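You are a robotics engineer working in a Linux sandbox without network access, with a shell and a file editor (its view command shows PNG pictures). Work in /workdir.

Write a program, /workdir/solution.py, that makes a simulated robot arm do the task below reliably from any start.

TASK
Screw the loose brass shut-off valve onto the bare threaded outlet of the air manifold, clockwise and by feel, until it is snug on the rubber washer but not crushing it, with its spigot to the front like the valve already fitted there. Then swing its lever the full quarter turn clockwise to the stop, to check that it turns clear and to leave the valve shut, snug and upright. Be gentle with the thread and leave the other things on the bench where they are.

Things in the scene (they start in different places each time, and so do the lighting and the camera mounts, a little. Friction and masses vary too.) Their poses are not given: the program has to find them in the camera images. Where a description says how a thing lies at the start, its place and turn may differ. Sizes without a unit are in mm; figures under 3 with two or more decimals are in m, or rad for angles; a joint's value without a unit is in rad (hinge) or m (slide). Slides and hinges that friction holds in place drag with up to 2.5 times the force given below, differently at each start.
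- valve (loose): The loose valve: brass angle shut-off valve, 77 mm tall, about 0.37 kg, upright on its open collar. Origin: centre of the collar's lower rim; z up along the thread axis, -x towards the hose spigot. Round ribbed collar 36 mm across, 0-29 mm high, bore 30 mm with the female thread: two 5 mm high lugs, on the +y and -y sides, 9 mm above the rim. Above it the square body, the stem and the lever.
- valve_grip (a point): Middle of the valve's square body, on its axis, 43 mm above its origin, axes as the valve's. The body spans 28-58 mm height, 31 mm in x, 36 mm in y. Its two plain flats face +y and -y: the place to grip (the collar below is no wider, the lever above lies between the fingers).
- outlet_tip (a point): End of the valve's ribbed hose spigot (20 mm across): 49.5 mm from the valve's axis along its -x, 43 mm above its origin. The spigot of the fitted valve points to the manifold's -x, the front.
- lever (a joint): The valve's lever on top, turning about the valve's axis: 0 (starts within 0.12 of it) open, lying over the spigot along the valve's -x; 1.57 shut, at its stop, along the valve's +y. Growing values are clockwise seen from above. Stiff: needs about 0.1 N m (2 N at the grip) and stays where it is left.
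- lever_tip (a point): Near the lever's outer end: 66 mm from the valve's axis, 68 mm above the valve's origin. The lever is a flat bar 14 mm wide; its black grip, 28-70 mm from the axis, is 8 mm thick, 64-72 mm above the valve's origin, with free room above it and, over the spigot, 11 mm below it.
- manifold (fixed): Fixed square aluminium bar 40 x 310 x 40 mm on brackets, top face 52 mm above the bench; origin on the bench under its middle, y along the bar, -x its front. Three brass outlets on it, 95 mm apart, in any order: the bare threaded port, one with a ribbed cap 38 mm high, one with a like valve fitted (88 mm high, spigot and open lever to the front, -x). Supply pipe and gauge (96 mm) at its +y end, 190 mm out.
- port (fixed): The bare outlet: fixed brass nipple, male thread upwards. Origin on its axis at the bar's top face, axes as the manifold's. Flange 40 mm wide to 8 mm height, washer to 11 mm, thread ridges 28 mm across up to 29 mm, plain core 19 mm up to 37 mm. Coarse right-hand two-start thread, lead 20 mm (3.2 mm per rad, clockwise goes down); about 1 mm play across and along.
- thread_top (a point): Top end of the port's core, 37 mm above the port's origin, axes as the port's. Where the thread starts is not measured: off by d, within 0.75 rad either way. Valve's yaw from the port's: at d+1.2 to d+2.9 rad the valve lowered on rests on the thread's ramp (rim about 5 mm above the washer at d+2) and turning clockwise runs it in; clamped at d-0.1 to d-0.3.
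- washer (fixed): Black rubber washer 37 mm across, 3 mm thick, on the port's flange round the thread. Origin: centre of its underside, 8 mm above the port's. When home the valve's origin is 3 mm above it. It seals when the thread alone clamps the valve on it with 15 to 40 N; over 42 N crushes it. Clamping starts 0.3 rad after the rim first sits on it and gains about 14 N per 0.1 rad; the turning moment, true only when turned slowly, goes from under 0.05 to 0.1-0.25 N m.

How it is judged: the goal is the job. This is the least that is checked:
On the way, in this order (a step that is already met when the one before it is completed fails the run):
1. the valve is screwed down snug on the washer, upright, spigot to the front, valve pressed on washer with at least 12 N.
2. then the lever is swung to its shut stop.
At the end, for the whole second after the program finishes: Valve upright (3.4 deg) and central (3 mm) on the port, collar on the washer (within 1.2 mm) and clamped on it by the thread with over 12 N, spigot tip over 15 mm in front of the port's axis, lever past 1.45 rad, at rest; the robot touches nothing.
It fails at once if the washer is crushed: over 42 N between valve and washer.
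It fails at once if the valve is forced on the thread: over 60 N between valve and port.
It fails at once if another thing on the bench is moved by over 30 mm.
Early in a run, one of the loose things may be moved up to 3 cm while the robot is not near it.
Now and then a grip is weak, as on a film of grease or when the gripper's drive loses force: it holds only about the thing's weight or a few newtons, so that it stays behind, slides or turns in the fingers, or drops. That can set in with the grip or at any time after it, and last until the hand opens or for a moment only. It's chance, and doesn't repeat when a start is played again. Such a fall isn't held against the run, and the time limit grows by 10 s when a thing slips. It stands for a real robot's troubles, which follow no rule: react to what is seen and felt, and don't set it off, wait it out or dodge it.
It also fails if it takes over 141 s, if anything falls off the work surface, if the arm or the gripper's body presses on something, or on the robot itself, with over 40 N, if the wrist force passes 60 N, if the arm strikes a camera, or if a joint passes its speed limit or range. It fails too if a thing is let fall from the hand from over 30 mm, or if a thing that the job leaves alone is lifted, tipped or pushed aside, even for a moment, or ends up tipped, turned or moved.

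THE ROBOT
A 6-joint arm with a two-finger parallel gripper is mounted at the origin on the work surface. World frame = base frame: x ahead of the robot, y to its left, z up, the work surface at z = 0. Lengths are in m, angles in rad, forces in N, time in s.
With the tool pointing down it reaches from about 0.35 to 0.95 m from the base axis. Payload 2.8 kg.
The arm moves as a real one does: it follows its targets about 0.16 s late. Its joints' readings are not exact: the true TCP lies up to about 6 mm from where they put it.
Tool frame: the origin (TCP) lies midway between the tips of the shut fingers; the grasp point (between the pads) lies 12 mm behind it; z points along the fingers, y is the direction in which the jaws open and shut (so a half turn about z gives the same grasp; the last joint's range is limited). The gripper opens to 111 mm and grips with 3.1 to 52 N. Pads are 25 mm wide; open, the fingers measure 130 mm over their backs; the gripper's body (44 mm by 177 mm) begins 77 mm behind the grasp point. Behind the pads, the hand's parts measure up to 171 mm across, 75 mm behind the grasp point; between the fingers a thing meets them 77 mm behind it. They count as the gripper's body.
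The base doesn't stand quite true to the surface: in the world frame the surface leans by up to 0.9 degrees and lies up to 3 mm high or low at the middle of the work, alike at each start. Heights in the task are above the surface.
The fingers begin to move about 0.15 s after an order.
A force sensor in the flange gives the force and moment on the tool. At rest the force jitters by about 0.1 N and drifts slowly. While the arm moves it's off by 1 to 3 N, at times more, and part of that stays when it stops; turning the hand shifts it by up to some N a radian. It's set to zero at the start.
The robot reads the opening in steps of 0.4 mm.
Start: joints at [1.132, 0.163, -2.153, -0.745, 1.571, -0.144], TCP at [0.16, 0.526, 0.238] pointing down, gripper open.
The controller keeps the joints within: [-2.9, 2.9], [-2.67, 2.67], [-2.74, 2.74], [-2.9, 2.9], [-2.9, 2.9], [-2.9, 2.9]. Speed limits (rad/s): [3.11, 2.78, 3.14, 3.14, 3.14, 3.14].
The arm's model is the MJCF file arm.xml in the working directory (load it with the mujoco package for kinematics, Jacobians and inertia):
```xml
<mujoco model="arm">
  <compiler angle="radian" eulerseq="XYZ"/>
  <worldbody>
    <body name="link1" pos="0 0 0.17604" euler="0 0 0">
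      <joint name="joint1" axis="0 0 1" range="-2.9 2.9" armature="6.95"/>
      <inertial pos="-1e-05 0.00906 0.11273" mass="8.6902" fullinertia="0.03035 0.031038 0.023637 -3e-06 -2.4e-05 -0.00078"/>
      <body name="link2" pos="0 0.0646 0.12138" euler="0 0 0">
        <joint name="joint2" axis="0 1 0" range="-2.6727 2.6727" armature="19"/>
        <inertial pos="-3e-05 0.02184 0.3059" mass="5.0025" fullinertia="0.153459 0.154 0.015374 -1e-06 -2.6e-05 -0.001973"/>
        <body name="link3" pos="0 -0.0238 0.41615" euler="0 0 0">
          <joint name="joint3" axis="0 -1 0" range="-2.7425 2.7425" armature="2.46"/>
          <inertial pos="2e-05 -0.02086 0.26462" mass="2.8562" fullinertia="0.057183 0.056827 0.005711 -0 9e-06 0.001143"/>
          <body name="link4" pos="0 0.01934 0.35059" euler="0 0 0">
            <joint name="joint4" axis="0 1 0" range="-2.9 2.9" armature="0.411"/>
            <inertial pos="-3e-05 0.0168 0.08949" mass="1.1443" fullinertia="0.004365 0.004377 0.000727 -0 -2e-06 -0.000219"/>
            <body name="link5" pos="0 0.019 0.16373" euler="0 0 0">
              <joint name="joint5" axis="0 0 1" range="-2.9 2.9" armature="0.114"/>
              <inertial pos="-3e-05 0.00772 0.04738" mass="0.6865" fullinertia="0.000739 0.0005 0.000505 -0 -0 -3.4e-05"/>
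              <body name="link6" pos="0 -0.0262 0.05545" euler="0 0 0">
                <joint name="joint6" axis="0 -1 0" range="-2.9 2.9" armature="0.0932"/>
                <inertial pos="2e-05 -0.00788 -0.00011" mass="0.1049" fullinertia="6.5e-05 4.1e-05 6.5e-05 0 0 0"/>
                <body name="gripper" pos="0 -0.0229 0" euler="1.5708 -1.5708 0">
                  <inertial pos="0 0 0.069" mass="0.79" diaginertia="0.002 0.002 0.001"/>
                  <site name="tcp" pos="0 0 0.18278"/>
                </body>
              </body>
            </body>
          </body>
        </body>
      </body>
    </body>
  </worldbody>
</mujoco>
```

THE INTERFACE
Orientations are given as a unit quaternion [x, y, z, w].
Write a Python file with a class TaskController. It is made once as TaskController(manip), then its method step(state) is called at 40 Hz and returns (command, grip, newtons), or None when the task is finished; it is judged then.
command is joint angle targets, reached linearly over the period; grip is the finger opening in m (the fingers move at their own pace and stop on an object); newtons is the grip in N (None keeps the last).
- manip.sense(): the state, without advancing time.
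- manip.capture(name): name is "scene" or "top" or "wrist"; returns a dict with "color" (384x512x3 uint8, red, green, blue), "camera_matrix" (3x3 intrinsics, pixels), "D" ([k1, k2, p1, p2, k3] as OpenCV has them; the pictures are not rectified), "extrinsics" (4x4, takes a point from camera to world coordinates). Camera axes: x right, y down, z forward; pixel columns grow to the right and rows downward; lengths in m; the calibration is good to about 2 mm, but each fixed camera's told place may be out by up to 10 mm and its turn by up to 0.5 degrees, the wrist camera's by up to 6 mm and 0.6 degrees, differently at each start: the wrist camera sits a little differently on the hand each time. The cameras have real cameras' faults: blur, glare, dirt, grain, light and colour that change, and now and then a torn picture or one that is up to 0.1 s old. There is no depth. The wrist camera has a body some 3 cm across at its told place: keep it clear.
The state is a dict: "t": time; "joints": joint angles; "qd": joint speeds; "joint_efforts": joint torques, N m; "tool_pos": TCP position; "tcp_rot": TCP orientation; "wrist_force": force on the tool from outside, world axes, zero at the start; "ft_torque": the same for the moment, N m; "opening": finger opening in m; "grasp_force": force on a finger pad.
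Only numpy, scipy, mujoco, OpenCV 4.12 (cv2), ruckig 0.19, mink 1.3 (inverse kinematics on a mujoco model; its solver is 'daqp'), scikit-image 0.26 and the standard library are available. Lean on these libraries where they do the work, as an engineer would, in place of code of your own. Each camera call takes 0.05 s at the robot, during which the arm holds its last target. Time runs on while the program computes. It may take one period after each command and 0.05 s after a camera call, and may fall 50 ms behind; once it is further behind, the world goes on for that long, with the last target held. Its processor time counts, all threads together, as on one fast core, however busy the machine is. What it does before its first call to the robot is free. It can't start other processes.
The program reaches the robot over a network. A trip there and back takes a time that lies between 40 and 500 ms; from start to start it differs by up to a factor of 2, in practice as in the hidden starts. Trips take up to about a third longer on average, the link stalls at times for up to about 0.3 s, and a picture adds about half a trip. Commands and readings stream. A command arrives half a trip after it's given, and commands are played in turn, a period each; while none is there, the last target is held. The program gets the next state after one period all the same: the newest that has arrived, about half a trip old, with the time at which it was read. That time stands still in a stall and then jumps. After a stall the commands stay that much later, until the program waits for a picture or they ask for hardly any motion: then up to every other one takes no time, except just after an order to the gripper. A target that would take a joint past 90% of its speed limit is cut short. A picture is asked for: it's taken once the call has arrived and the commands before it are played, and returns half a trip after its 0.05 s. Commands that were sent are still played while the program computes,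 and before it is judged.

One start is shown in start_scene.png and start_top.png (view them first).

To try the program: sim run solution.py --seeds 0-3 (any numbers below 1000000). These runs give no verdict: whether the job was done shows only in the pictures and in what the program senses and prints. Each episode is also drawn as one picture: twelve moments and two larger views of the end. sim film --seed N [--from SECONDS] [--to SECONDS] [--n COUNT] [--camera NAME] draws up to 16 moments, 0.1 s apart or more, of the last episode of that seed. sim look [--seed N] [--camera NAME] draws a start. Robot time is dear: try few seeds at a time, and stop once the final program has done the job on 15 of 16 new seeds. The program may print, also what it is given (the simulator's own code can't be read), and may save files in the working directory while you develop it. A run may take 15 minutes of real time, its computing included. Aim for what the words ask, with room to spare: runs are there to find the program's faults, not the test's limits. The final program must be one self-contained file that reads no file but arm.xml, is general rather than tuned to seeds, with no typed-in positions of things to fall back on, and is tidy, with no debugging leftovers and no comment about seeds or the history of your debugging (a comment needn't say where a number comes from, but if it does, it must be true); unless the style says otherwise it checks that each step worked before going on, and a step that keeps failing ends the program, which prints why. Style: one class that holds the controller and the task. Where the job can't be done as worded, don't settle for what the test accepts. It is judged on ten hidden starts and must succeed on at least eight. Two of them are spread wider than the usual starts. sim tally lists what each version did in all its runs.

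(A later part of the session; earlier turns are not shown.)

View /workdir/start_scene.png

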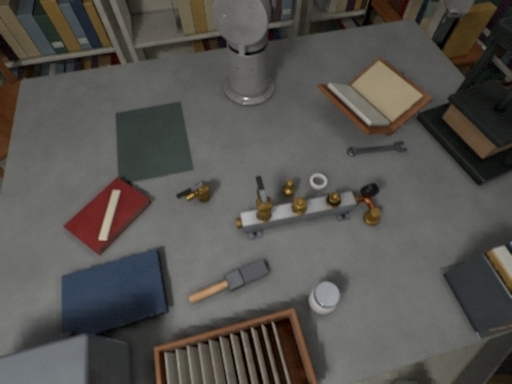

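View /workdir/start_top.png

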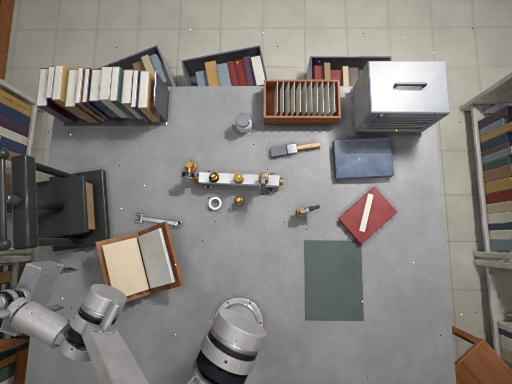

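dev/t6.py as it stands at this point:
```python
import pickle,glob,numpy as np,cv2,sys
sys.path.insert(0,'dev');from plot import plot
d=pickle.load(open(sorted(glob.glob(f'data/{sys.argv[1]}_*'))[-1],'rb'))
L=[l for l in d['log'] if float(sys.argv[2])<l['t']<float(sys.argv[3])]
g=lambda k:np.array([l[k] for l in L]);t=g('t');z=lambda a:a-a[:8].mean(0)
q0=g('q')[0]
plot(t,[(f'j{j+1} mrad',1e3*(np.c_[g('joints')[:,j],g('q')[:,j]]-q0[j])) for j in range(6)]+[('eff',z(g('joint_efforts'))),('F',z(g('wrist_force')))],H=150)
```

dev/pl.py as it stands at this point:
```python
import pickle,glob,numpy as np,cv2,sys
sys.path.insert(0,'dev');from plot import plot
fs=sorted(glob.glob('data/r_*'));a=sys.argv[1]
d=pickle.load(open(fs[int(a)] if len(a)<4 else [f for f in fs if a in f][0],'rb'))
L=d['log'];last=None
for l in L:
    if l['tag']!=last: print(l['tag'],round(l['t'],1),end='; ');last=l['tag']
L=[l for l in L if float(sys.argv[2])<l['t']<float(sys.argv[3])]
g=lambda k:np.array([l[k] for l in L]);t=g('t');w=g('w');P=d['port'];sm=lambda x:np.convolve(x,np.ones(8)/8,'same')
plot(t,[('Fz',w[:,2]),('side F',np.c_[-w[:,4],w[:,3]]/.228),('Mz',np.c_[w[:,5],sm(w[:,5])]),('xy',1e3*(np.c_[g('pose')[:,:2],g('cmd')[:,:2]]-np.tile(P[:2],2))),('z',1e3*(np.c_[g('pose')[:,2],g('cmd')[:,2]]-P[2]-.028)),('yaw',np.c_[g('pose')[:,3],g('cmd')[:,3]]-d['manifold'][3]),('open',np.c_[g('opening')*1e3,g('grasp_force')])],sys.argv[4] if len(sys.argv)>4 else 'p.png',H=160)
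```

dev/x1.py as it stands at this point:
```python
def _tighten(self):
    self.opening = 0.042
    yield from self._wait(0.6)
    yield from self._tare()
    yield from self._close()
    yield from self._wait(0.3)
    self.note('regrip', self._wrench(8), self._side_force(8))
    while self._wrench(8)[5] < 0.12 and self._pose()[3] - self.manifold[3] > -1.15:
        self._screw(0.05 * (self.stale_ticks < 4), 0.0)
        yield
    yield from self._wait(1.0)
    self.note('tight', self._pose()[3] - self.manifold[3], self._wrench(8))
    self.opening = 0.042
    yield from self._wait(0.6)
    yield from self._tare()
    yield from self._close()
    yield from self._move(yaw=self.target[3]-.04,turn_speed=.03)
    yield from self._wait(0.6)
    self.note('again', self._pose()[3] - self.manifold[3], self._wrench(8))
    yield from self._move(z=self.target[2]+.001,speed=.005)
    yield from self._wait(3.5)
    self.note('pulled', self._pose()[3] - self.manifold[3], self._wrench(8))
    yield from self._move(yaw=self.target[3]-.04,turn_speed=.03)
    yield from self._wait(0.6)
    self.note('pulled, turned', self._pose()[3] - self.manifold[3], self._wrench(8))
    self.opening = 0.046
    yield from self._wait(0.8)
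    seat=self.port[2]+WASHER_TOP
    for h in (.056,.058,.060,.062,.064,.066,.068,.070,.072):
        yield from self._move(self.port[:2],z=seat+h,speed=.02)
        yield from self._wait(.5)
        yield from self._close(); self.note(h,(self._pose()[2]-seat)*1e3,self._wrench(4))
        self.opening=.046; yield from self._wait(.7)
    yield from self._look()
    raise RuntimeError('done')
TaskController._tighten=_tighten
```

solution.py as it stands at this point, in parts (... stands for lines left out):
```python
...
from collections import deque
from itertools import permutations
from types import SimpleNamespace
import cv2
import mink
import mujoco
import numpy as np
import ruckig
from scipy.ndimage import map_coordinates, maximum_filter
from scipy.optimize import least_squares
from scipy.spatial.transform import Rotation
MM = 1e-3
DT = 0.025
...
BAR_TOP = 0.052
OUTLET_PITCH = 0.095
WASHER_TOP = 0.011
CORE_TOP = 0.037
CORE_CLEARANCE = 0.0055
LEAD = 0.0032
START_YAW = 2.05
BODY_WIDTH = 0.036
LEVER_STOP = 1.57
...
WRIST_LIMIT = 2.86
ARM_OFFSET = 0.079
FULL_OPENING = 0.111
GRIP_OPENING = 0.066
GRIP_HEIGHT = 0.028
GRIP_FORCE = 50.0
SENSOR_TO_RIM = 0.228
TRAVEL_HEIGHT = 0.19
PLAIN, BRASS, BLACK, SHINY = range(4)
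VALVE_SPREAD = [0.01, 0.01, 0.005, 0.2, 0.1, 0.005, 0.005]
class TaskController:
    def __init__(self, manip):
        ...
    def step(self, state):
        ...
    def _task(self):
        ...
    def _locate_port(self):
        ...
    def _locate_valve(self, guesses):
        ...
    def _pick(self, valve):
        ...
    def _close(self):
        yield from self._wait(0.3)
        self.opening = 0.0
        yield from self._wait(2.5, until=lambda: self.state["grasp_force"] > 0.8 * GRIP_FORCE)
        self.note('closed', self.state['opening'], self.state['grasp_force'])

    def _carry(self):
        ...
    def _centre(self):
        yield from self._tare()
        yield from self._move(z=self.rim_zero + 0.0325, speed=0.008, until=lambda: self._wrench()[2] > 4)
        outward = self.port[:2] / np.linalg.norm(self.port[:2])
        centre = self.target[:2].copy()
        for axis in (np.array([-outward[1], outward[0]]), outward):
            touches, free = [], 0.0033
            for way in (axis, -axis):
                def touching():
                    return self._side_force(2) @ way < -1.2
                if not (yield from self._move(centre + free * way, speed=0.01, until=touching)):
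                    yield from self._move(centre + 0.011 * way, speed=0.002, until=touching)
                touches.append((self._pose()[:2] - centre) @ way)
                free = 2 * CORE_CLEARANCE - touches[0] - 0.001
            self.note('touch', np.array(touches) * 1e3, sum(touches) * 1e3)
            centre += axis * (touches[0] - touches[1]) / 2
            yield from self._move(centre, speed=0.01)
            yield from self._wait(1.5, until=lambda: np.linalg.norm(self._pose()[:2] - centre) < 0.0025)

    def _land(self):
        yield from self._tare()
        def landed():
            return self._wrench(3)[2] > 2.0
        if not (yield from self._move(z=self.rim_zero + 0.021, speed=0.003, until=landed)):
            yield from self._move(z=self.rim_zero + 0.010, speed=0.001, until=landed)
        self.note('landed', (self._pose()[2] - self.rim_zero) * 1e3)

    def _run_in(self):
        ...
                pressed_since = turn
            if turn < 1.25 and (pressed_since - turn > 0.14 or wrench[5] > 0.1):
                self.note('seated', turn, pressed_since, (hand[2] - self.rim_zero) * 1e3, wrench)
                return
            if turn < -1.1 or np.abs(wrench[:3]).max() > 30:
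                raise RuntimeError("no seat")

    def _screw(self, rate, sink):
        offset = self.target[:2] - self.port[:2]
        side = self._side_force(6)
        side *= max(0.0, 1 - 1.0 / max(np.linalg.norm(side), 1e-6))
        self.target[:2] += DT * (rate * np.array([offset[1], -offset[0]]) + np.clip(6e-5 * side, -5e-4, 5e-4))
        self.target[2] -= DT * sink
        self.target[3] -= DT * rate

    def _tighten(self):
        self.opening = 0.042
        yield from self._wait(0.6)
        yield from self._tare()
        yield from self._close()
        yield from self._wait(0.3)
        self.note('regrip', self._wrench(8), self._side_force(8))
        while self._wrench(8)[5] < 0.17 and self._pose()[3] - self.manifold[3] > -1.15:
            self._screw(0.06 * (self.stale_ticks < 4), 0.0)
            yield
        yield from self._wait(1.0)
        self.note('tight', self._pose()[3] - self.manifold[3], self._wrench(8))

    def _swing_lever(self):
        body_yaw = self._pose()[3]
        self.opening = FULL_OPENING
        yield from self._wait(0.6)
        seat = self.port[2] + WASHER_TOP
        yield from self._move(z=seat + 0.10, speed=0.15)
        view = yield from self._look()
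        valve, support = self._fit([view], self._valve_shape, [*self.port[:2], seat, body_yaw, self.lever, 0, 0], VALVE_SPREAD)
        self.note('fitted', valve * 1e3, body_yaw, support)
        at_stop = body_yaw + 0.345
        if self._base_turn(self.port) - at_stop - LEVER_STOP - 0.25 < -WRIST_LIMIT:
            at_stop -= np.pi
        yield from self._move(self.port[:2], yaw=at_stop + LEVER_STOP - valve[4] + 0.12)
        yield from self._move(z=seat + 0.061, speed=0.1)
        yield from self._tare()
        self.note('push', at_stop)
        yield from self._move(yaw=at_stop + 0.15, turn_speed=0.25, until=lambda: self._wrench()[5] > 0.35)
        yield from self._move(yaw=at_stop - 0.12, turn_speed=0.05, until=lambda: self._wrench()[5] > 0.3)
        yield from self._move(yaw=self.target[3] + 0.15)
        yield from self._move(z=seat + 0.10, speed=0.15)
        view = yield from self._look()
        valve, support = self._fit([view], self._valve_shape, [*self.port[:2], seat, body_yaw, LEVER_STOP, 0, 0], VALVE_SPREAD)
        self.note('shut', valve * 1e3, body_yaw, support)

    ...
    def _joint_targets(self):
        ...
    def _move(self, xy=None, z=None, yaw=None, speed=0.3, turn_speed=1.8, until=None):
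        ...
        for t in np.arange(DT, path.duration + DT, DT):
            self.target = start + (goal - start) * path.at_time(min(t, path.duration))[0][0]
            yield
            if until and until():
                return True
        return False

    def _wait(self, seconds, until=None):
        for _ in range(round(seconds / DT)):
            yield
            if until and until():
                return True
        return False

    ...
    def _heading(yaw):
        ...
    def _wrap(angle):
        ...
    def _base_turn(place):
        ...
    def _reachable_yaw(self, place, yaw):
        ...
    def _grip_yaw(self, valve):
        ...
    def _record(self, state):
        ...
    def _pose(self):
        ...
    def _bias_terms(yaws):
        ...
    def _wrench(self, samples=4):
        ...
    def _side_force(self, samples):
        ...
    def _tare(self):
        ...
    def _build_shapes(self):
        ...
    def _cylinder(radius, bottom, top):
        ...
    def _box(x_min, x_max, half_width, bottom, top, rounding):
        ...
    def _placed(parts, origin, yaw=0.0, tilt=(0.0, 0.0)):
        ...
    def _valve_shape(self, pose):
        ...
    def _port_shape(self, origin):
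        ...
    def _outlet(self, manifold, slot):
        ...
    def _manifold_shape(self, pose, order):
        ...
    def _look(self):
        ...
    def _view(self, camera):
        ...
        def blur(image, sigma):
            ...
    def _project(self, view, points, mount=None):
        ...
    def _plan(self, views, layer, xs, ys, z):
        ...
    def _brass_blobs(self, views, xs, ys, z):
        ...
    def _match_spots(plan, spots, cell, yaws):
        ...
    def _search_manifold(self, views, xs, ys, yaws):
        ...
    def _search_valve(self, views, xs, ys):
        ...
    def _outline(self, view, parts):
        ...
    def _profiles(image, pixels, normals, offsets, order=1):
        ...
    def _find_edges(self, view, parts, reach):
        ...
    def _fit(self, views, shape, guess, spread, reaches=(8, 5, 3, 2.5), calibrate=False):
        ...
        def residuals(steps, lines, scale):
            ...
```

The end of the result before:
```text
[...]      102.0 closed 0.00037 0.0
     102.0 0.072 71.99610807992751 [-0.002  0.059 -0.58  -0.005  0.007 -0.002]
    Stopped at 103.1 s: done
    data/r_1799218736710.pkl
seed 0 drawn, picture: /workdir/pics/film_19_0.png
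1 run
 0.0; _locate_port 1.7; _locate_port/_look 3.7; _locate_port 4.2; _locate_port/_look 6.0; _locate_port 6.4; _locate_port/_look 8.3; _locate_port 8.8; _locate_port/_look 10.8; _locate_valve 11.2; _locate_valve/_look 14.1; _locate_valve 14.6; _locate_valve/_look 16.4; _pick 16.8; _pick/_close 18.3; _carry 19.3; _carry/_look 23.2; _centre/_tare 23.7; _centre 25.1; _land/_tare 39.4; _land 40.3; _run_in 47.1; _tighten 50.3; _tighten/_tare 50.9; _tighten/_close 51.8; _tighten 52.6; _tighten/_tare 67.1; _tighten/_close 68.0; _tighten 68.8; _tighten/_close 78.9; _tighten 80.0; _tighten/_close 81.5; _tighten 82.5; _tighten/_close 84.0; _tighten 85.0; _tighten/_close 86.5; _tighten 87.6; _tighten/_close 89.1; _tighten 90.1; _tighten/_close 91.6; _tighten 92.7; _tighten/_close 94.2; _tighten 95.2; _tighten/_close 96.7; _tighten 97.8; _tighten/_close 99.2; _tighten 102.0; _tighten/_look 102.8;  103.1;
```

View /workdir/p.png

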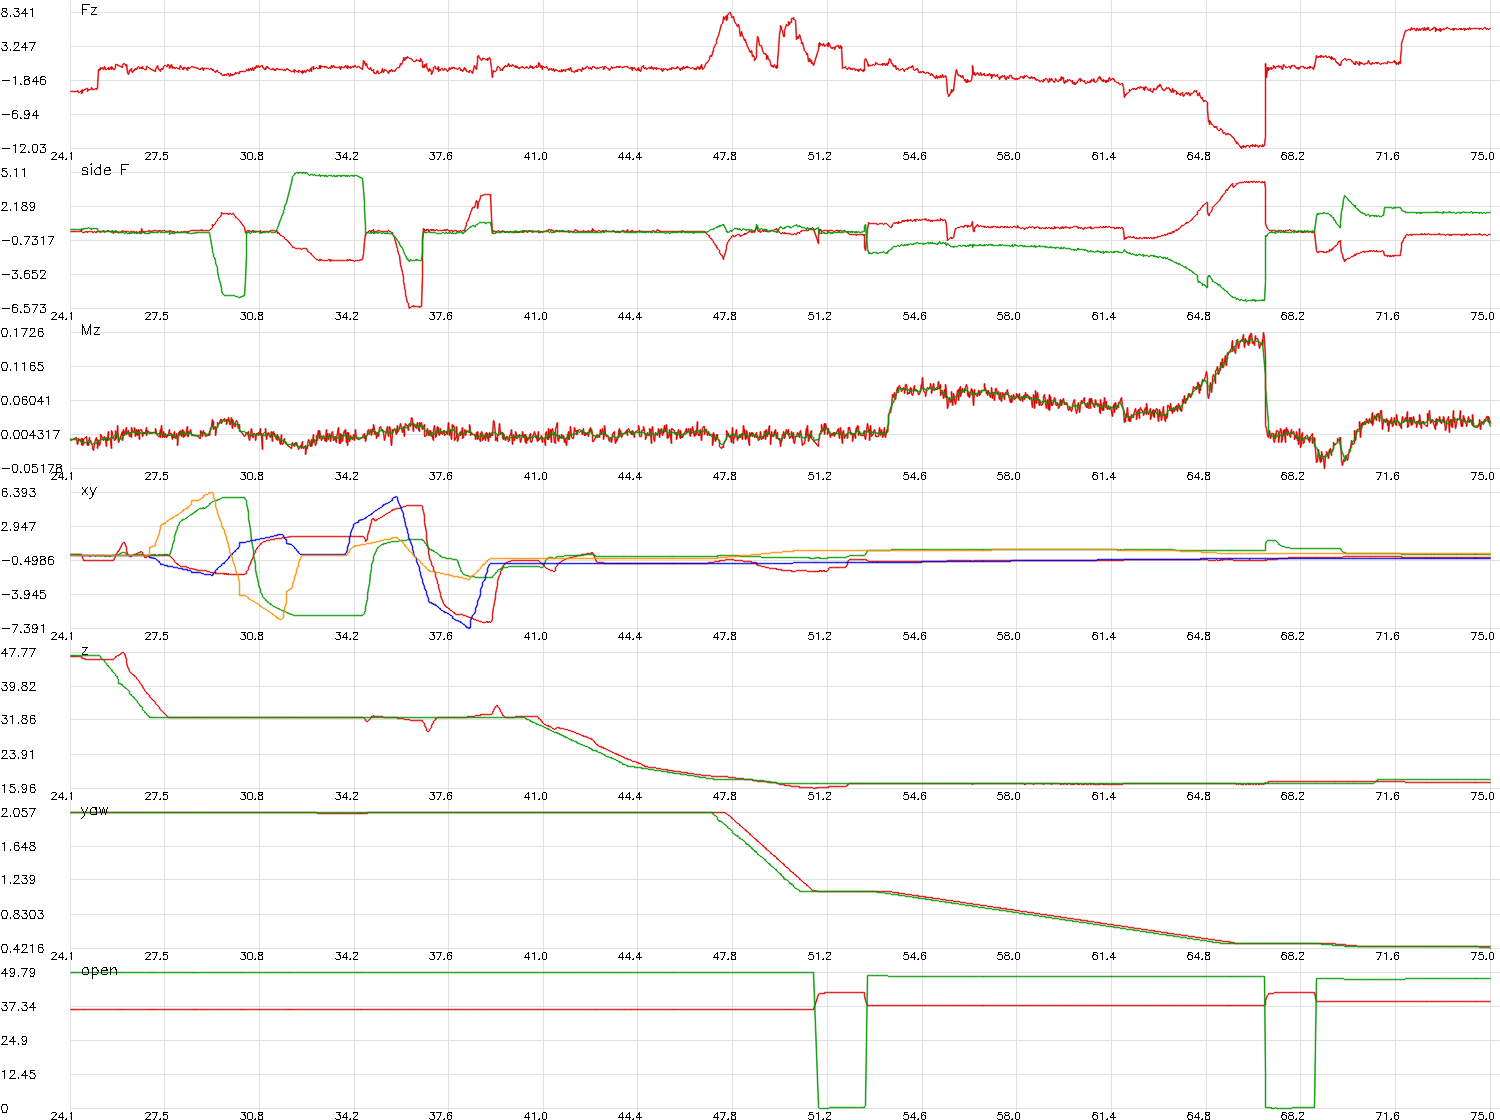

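```bash
cd /workdir; python dev/t6.py r 27 53
```

View /workdir/p.png

View /workdir/pics/film_19_0.png

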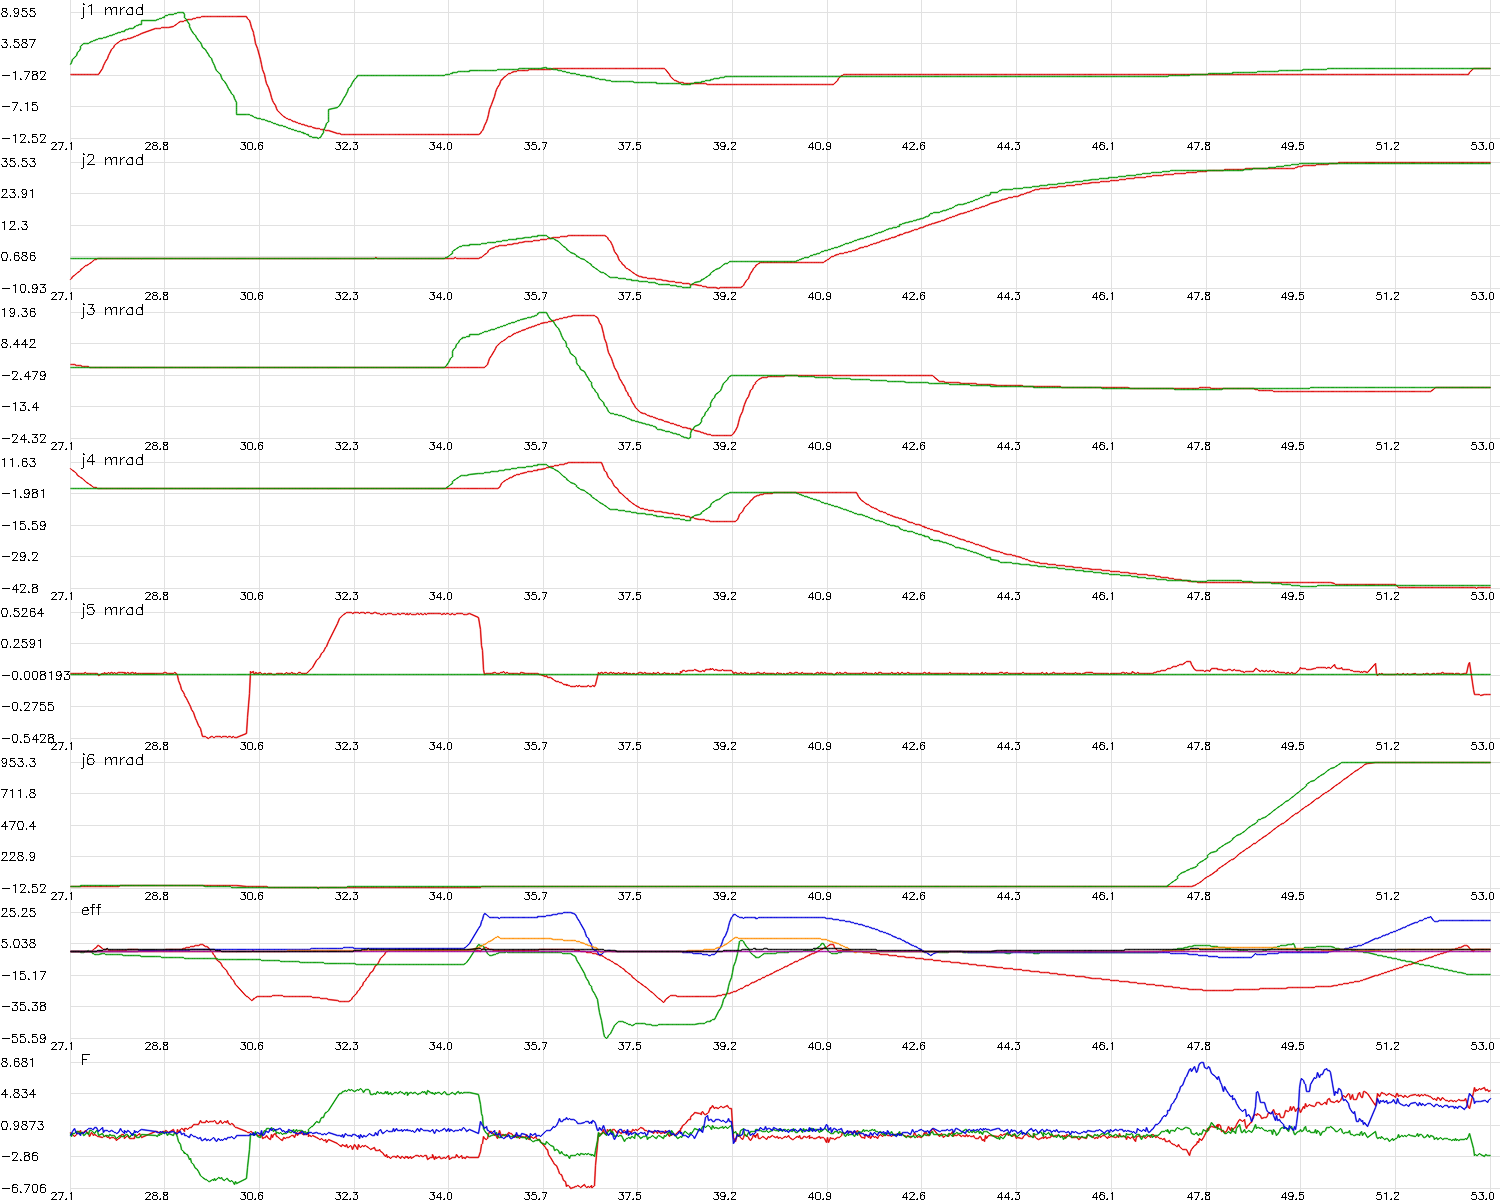

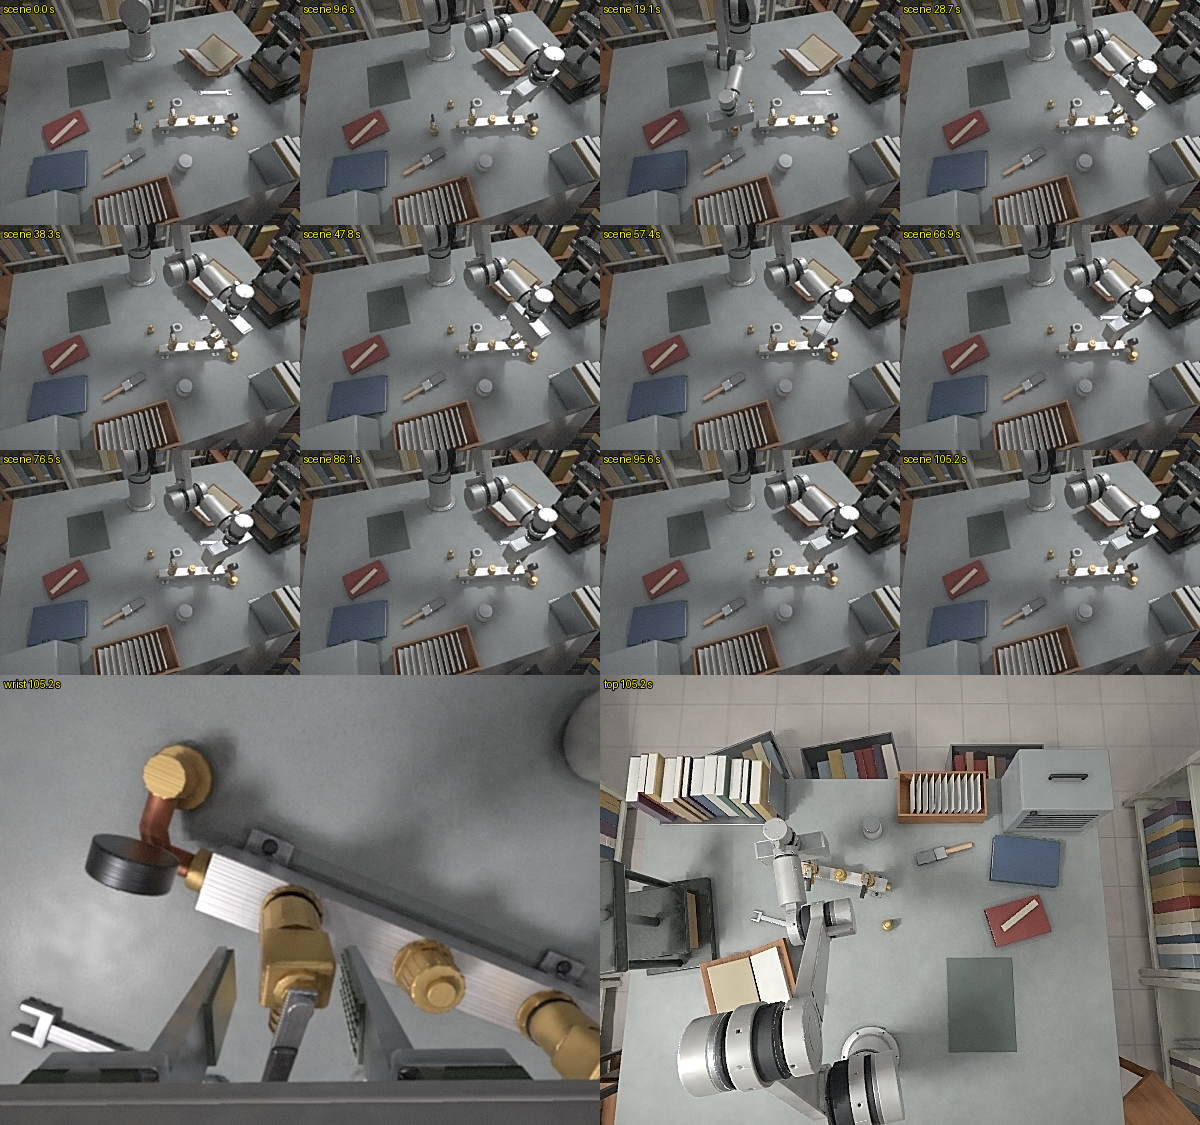

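```bash
cd /workdir; cat > dev/t9.py <<'EOF'
import pickle,glob,numpy as np
np.set_printoptions(precision=2,suppress=True,linewidth=170)
d=pickle.load(open(sorted(glob.glob('data/r_*'))[-1],'rb'));L=d['log']
g=lambda k:np.array([l[k] for l in L]);t=g('t');q=g('q');m=g('joints');e=g('joint_efforts')
for j,a,b in((0,29.2,30.8),(0,31.9,35.1),(0,36.3,38.6),(1,36.0,37.4),(2,40.5,43.2)):
    print('joint',j+1)
    for tt in np.arange(a,b,.15):
        i=np.searchsorted(t,tt);qd=np.interp(tt-.5,t,q[:,j]);print(f'{t[i]:.2f} err {1e3*(qd-m[i,j]):6.2f} q {1e3*(m[i,j]-m[np.searchsorted(t,a),j]):6.2f} eff {e[i,j]:.1f}')
EOF
python dev/t9.py | pr -3 -t -w 150
```

```text
joint 1						  34.15 err  10.14 q  -0.20 eff 15.2		    36.48 err  -1.85 q	 0.78 eff -26.4
29.21 err   0.11 q   0.00 eff 16.7		  34.31 err  10.14 q  -0.20 eff 15.3		    36.60 err  -4.18 q	 0.77 eff -34.9
29.36 err   0.51 q   0.29 eff 17.8		  34.56 err  10.14 q  -0.19 eff 15.1		    36.76 err  -6.37 q	 0.76 eff -51.7
29.51 err   0.43 q   0.64 eff 18.8		  34.61 err  10.05 q   0.29 eff 15.7		    36.90 err  -7.77 q	-0.05 eff -67.4
29.66 err   0.73 q   0.71 eff 15.9		  34.76 err   6.50 q   4.09 eff 15.9		    37.08 err  -2.49 q	-6.84 eff -57.9
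29.82 err  -1.96 q   0.71 eff 8.4		  34.90 err   2.78 q   7.88 eff 14.9		    37.20 err  -1.12 q -10.53 eff -57.6
29.96 err  -4.07 q   0.71 eff 2.1		  35.06 err   0.76 q   9.91 eff 15.1		    37.36 err  -0.46 q -13.03 eff -59.5
30.11 err  -5.91 q   0.71 eff -5.3		  joint 1					    joint 3
30.32 err  -8.51 q   0.68 eff -14.1		  36.31 err   0.01 q   0.00 eff 15.4		    40.52 err	0.01 q	 0.00 eff 25.3
30.40 err  -9.62 q  -0.45 eff -16.5		  36.48 err  -0.22 q  -0.00 eff 14.4		    40.65 err	0.00 q	 0.01 eff 25.4
30.57 err  -5.68 q  -6.62 eff -14.6		  36.60 err  -0.55 q  -0.00 eff 13.7		    40.80 err  -0.00 q	 0.00 eff 25.1
30.70 err  -5.22 q -10.75 eff -14.4		  36.76 err  -0.86 q   0.00 eff 12.2		    40.96 err  -0.17 q	 0.01 eff 24.6
joint 1						  36.90 err  -1.18 q   0.00 eff 9.7		    41.10 err  -0.35 q	 0.00 eff 23.8
31.98 err  -0.08 q   0.00 eff -17.2		  37.08 err  -1.40 q   0.00 eff 5.9		    41.26 err  -0.49 q	 0.01 eff 22.8
32.05 err  -0.52 q  -0.13 eff -17.4		  37.20 err  -1.73 q   0.00 eff 2.7		    41.40 err  -0.68 q	 0.01 eff 21.7
32.22 err  -0.12 q  -0.20 eff -17.1		  37.36 err  -1.99 q  -0.00 eff -1.8		    41.55 err  -0.83 q	 0.02 eff 20.3
32.35 err   4.29 q  -0.20 eff -11.2		  37.50 err  -2.19 q   0.00 eff -5.8		    41.72 err  -0.97 q	 0.01 eff 18.5
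32.52 err   4.77 q  -0.20 eff -2.9		  37.65 err  -2.24 q   0.01 eff -10.1		    41.88 err  -1.16 q	 0.02 eff 16.5
32.66 err   6.98 q  -0.20 eff 4.0		  37.81 err  -2.32 q   0.01 eff -14.8		    42.00 err  -1.30 q	 0.01 eff 14.8
32.80 err   9.35 q  -0.21 eff 11.0		  37.96 err  -2.17 q  -0.20 eff -16.2		    42.16 err  -1.44 q	 0.02 eff 12.4
32.97 err  10.14 q  -0.21 eff 15.2		  38.12 err  -0.40 q  -2.02 eff -13.9		    42.34 err  -1.61 q	 0.01 eff 9.4
33.12 err  10.14 q  -0.20 eff 15.2		  38.27 err   0.03 q  -2.51 eff -14.3		    42.47 err  -1.76 q	 0.01 eff 7.2
33.25 err  10.14 q  -0.20 eff 15.2		  38.40 err   0.01 q  -2.57 eff -14.4		    42.61 err  -1.92 q	 0.01 eff 4.5
33.41 err  10.14 q  -0.20 eff 15.2		  38.58 err   0.03 q  -2.64 eff -14.3		    42.75 err  -2.10 q	 0.01 eff 1.6
33.55 err  10.14 q  -0.20 eff 15.2		  joint 2					    42.93 err  -0.37 q	-1.82 eff 3.6
33.71 err  10.14 q  -0.20 eff 15.2		  36.00 err   0.09 q   0.00 eff -13.1		    43.06 err  -0.18 q	-2.15 eff 3.2
33.86 err  10.14 q  -0.20 eff 15.2		  36.15 err   0.27 q   0.43 eff -13.2		    43.20 err  -0.10 q	-2.36 eff 3.2
34.00 err  10.13 q  -0.20 eff 15.2		  36.31 err  -0.19 q   0.77 eff -15.7
```

```bash
cd /workdir; python - <<'EOF'
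s=open('solution.py').read()
def rep(a,b):
    global s
    assert a in s,a
    s=s.replace(a,b)
def between(a,b,new):
    global s
    i=s.index(a);j=s.index(b,i);s=s[:i]+new+s[j:]
rep("""            yield from self._move(centre, speed=0.01)
            yield from self._wait(1.5, until=lambda: np.linalg.norm(self._pose()[:2] - centre) < 0.0025)
""","""            yield from self._move(self.target[:2] + 0.0018 * axis, speed=0.002)
            yield from self._move(centre, speed=0.01)
            yield from self._settle()
""")
rep("""    def _wait(self, seconds""",'''    def _settle(self):
        """Wait for the hand to arrive. Friction can hold a joint short after a quick reversal; a slow one frees it."""
        for _ in range(2):
            if (yield from self._wait(1.3, until=lambda: np.linalg.norm((self._pose() - self.target)[:3]) < 0.0013)):
                return
            self.note('stuck', (self._pose() - self.target) * 1e3)
            goal = self.target.copy()
            self.target[:3] = self._pose()[:3]
            yield from self._move(goal[:2], goal[2], speed=0.0025)

    def _wait(self, seconds''')
rep("""        yield from self._wait(0.3)
        self.opening = 0.0
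""","""        yield from self._settle()
        self.opening = 0.0
""")
between("        self.note('landed'","    def _screw(",'''        self.landing = self._pose().copy()
        self.note('landed', (self._pose()[2] - self.rim_zero) * 1e3)

    def _ramp_height(self, yaw):
        return self.landing[2] - LEAD * (self.landing[3] - yaw)

    def _run_in(self):
        while True:
            wrench, hand = self._wrench(6), self._pose()
            turn = hand[3] - self.manifold[3]
            self._screw(0.3 if turn > 1.3 else 0.17)
            self.target[2] = min(self.target[2], self._ramp_height(self.target[3]) + 0.0002)
            yield
            lift = hand[2] - self._ramp_height(hand[3])
            if turn < 1.3 and ((wrench[2] > 3.0 and lift > 0.0005) or wrench[5] > 0.1):
                self.note('seated', turn, lift * 1e3, (hand[2] - self.rim_zero) * 1e3, wrench)
                return
            if turn < -1.1 or np.abs(wrench[:3]).max() > 30:
                raise RuntimeError("no seat")

''')
between("    def _screw(","    def _swing_lever",'''    def _screw(self, rate):
        if self.stale_ticks > 3:
            return
        offset = self.target[:2] - self.port[:2]
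        side = self._side_force(6)
        side *= max(0.0, 1 - 1.0 / max(np.linalg.norm(side), 1e-6))
        self.target[:2] += DT * (rate * np.array([offset[1], -offset[0]]) + np.clip(5e-5 * side, -4e-4, 4e-4))
        self.target[3] -= DT * rate

    def _tighten(self):
        while self._wrench(8)[5] < 0.15 and self._pose()[3] - self.manifold[3] > -1.15:
            self._screw(0.05)
            yield
        yield from self._wait(1.0)
        self.note('tight', self._pose()[3] - self.manifold[3], self._wrench(8))

''')
open('solution.py','w').write(s)
s=open('dev/pl.py').read()
rep("('yaw',","('lift',1e3*(g('pose')[:,2]-.0032*g('pose')[:,3])),('yaw',")
rep("H=160","H=150")
open('dev/pl.py','w').write(s)
EOF
cat > dev/x1.py <<'EOF'
def _swing_lever(self):
    self.opening = 0.042
    yield from self._wait(0.6)
    yield from self._tare()
    yield from self._close()
    yield from self._move(yaw=self.target[3]-.02,turn_speed=.03)
    yield from self._wait(0.8)
    self.note('again', self._pose()[3] - self.manifold[3], self._wrench(8))
    yield from self._move(z=self.target[2]+.001,speed=.005)
    yield from self._wait(4.5)
    self.note('pulled', self._pose()[3] - self.manifold[3], self._wrench(8))
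    yield from self._move(yaw=self.target[3]-.02,turn_speed=.03)
    yield from self._wait(0.8)
    self.note('pulled, turned', self._pose()[3] - self.manifold[3], self._wrench(8))
    self.opening = 0.046
    yield from self._wait(0.8)
    seat=self.port[2]+WASHER_TOP
    for h in (.056,.058,.060,.062,.064,.066,.068,.070,.072):
        yield from self._move(self.port[:2],z=seat+h,speed=.02)
        yield from self._wait(.5)
        yield from self._close(); self.note(h,(self._pose()[2]-seat)*1e3,self._wrench(4))
        self.opening=.046; yield from self._wait(.7)
    yield from self._look()
    raise RuntimeError('done')
TaskController._swing_lever=_swing_lever
EOF
cat solution.py dev/wrap.py dev/x1.py > dev/logged.py; sim run dev/logged.py --seeds 0;  python dev/pl.py -1 42 76
```

View /workdir/p.png

```text
seed 0: ran (94.58 s, 0.42 s of it while the program computed)
  peaks (forces smoothed over 0.04 s; joint_speed as a share of its limit): {'wrist_N': 31.4, 'joint_speed': 0.57}
  printed:
       4.2 orders [((-1, 0, 1), 0.3), ((-1, 1, 0), 0.24), ((0, -1, 1), 0.24), ((0, 1, -1), 0.53), ((1, -1, 0), 0.34), ((1, 0, -1), 0.63)] [ 0.579  0.1    0.053 -0.22 ]
      11.3 port [603.354 191.932  53.54 ] [-0.859 -4.189 -1.034 -0.765  0.635  0.09 ] 0.6767751543262154
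      14.6 valve far [ 545.977 -174.313    4.033  -26.841  118.879   -1.111    1.228] 0.71665363809814
      16.9 valve both [ 546.401 -175.266    7.423  -25.931  120.567   -1.639    1.106] 0.7095493391712904
      16.9 valve near [ 546.35  -175.376    6.95   -19.387  126.887   -2.811   -1.53 ]
      19.8 closed 0.03589 49.75282967090607
      24.1 held [  0.953  -4.177 -30.716   4.847] [ 0.285 -0.001 -0.002] 0.2196026900063607
      30.4 touch [2.144 8.201] 10.344900507883855
      35.9 touch [4.218 4.849] 9.067221199742939
      43.0 landed 21.238724516939353
      54.8 seated -0.2472000925449857 0.5068247575365642 14.393377873550135 [-1.881 -3.49   7.57  -0.815  0.57   0.085]
      56.4 tight -0.37021090223792313 [-3.218 -3.038  9.89  -0.616  1.011  0.164]
      58.5 closed 0.03589 49.929097294807434
      60.0 again -0.38943684162103925 [ 0.69  -1.465  1.291 -0.417 -0.1    0.04 ]
      64.7 pulled -0.3894683896354722 [ 0.518 -1.993  6.927 -0.463 -0.01   0.077]
      66.3 pulled, turned -0.4093246072293258 [ 0.8   -1.738  6.669 -0.338 -0.067  0.087]
      69.7 closed 0.02146 50.52994290676111
      69.7 0.056 56.70014418853872 [ 0.999  3.052  3.88   0.627 -0.312 -0.013]
      71.9 closed 0.01591 41.12708913975796
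      71.9 0.058 58.814065541332766 [ 0.111  0.277 11.142  0.041  0.104 -0.004]
      74.2 closed 0.0148 48.18037286687044
      74.2 0.06 59.71709595024849 [ 0.043  1.355  2.094  0.284 -0.099 -0.013]
      76.4 closed 0.01332 48.563095594290644
      76.4 0.062 62.242727771819304 [-0.086  0.961  0.173  0.143 -0.005 -0.017]
      78.7 closed 0.01258 49.74763271675329
      78.7 0.064 64.11406839751737 [-0.459  0.109 -0.588  0.008  0.016  0.007]
      81.0 closed 0.01073 48.228538638858254
      81.0 0.066 66.30871297684293 [-0.219  0.413 -1.354  0.077  0.035 -0.002]
      83.4 closed 0.00962 50.01988559961319
      83.4 0.068 68.28250971348886 [-0.372 -0.394 -0.072 -0.064  0.07  -0.004]
      87.4 closed 0.00037 9.812197778373957
      87.4 0.07 72.41327306612658 [-4.343 -2.228 18.837 -0.48   0.832  0.007]
      91.4 closed 0.00037 1.876901502837427
      91.4 0.072 72.66919791809035 [-1.32  -0.72   3.077 -0.236  0.251  0.01 ]
    Stopped at 92.4 s: done
    data/r_1799218948255.pkl
seed 0 drawn, picture: /workdir/pics/film_20_0.png
1 run
 0.0; _locate_port 1.7; _locate_port/_look 3.7; _locate_port 4.2; _locate_port/_look 6.0; _locate_port 6.4; _locate_port/_look 8.4; _locate_port 8.8; _locate_port/_look 10.8; _locate_valve 11.3; _locate_valve/_look 14.2; _locate_valve 14.6; _locate_valve/_look 16.4; _pick 16.9; _pick/_close/_settle 18.3; _pick/_close 19.1; _carry 19.8; _carry/_look 23.8; _centre/_tare 24.1; _centre 25.7; _centre/_settle 31.8; _centre 32.8; _centre/_settle 37.4; _land/_tare 37.7; _land 38.6; _run_in 43.0; _tighten 54.8; _swing_lever 56.4; _swing_lever/_tare 57.0; _swing_lever/_close/_settle 57.9; _swing_lever/_close 57.9; _swing_lever 58.5; _swing_lever/_close/_settle 69.0; _swing_lever/_close 69.0; _swing_lever 69.7; _swing_lever/_close/_settle 71.2; _swing_lever/_close 71.2; _swing_lever 71.9; _swing_lever/_close/_settle 73.4; _swing_lever/_close 73.4; _swing_lever 74.2; _swing_lever/_close/_settle 75.6; _swing_lever/_close 75.7; _swing_lever 76.4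; _swing_lever/_close/_settle 77.9; _swing_lever/_close 77.9; _swing_lever 78.7; _swing_lever/_close/_settle 80.1; _swing_lever/_close 80.1; _swing_lever 81.0; _swing_lever/_close/_settle 82.4; _swing_lever/_close 82.6; _swing_lever 83.4; _swing_lever/_close/_settle 84.8; _swing_lever/_close 84.9; _swing_lever 87.4; _swing_lever/_close/_settle 88.8; _swing_lever/_close 88.8; _swing_lever 91.4; _swing_lever/_look 92.0;  92.4;
```

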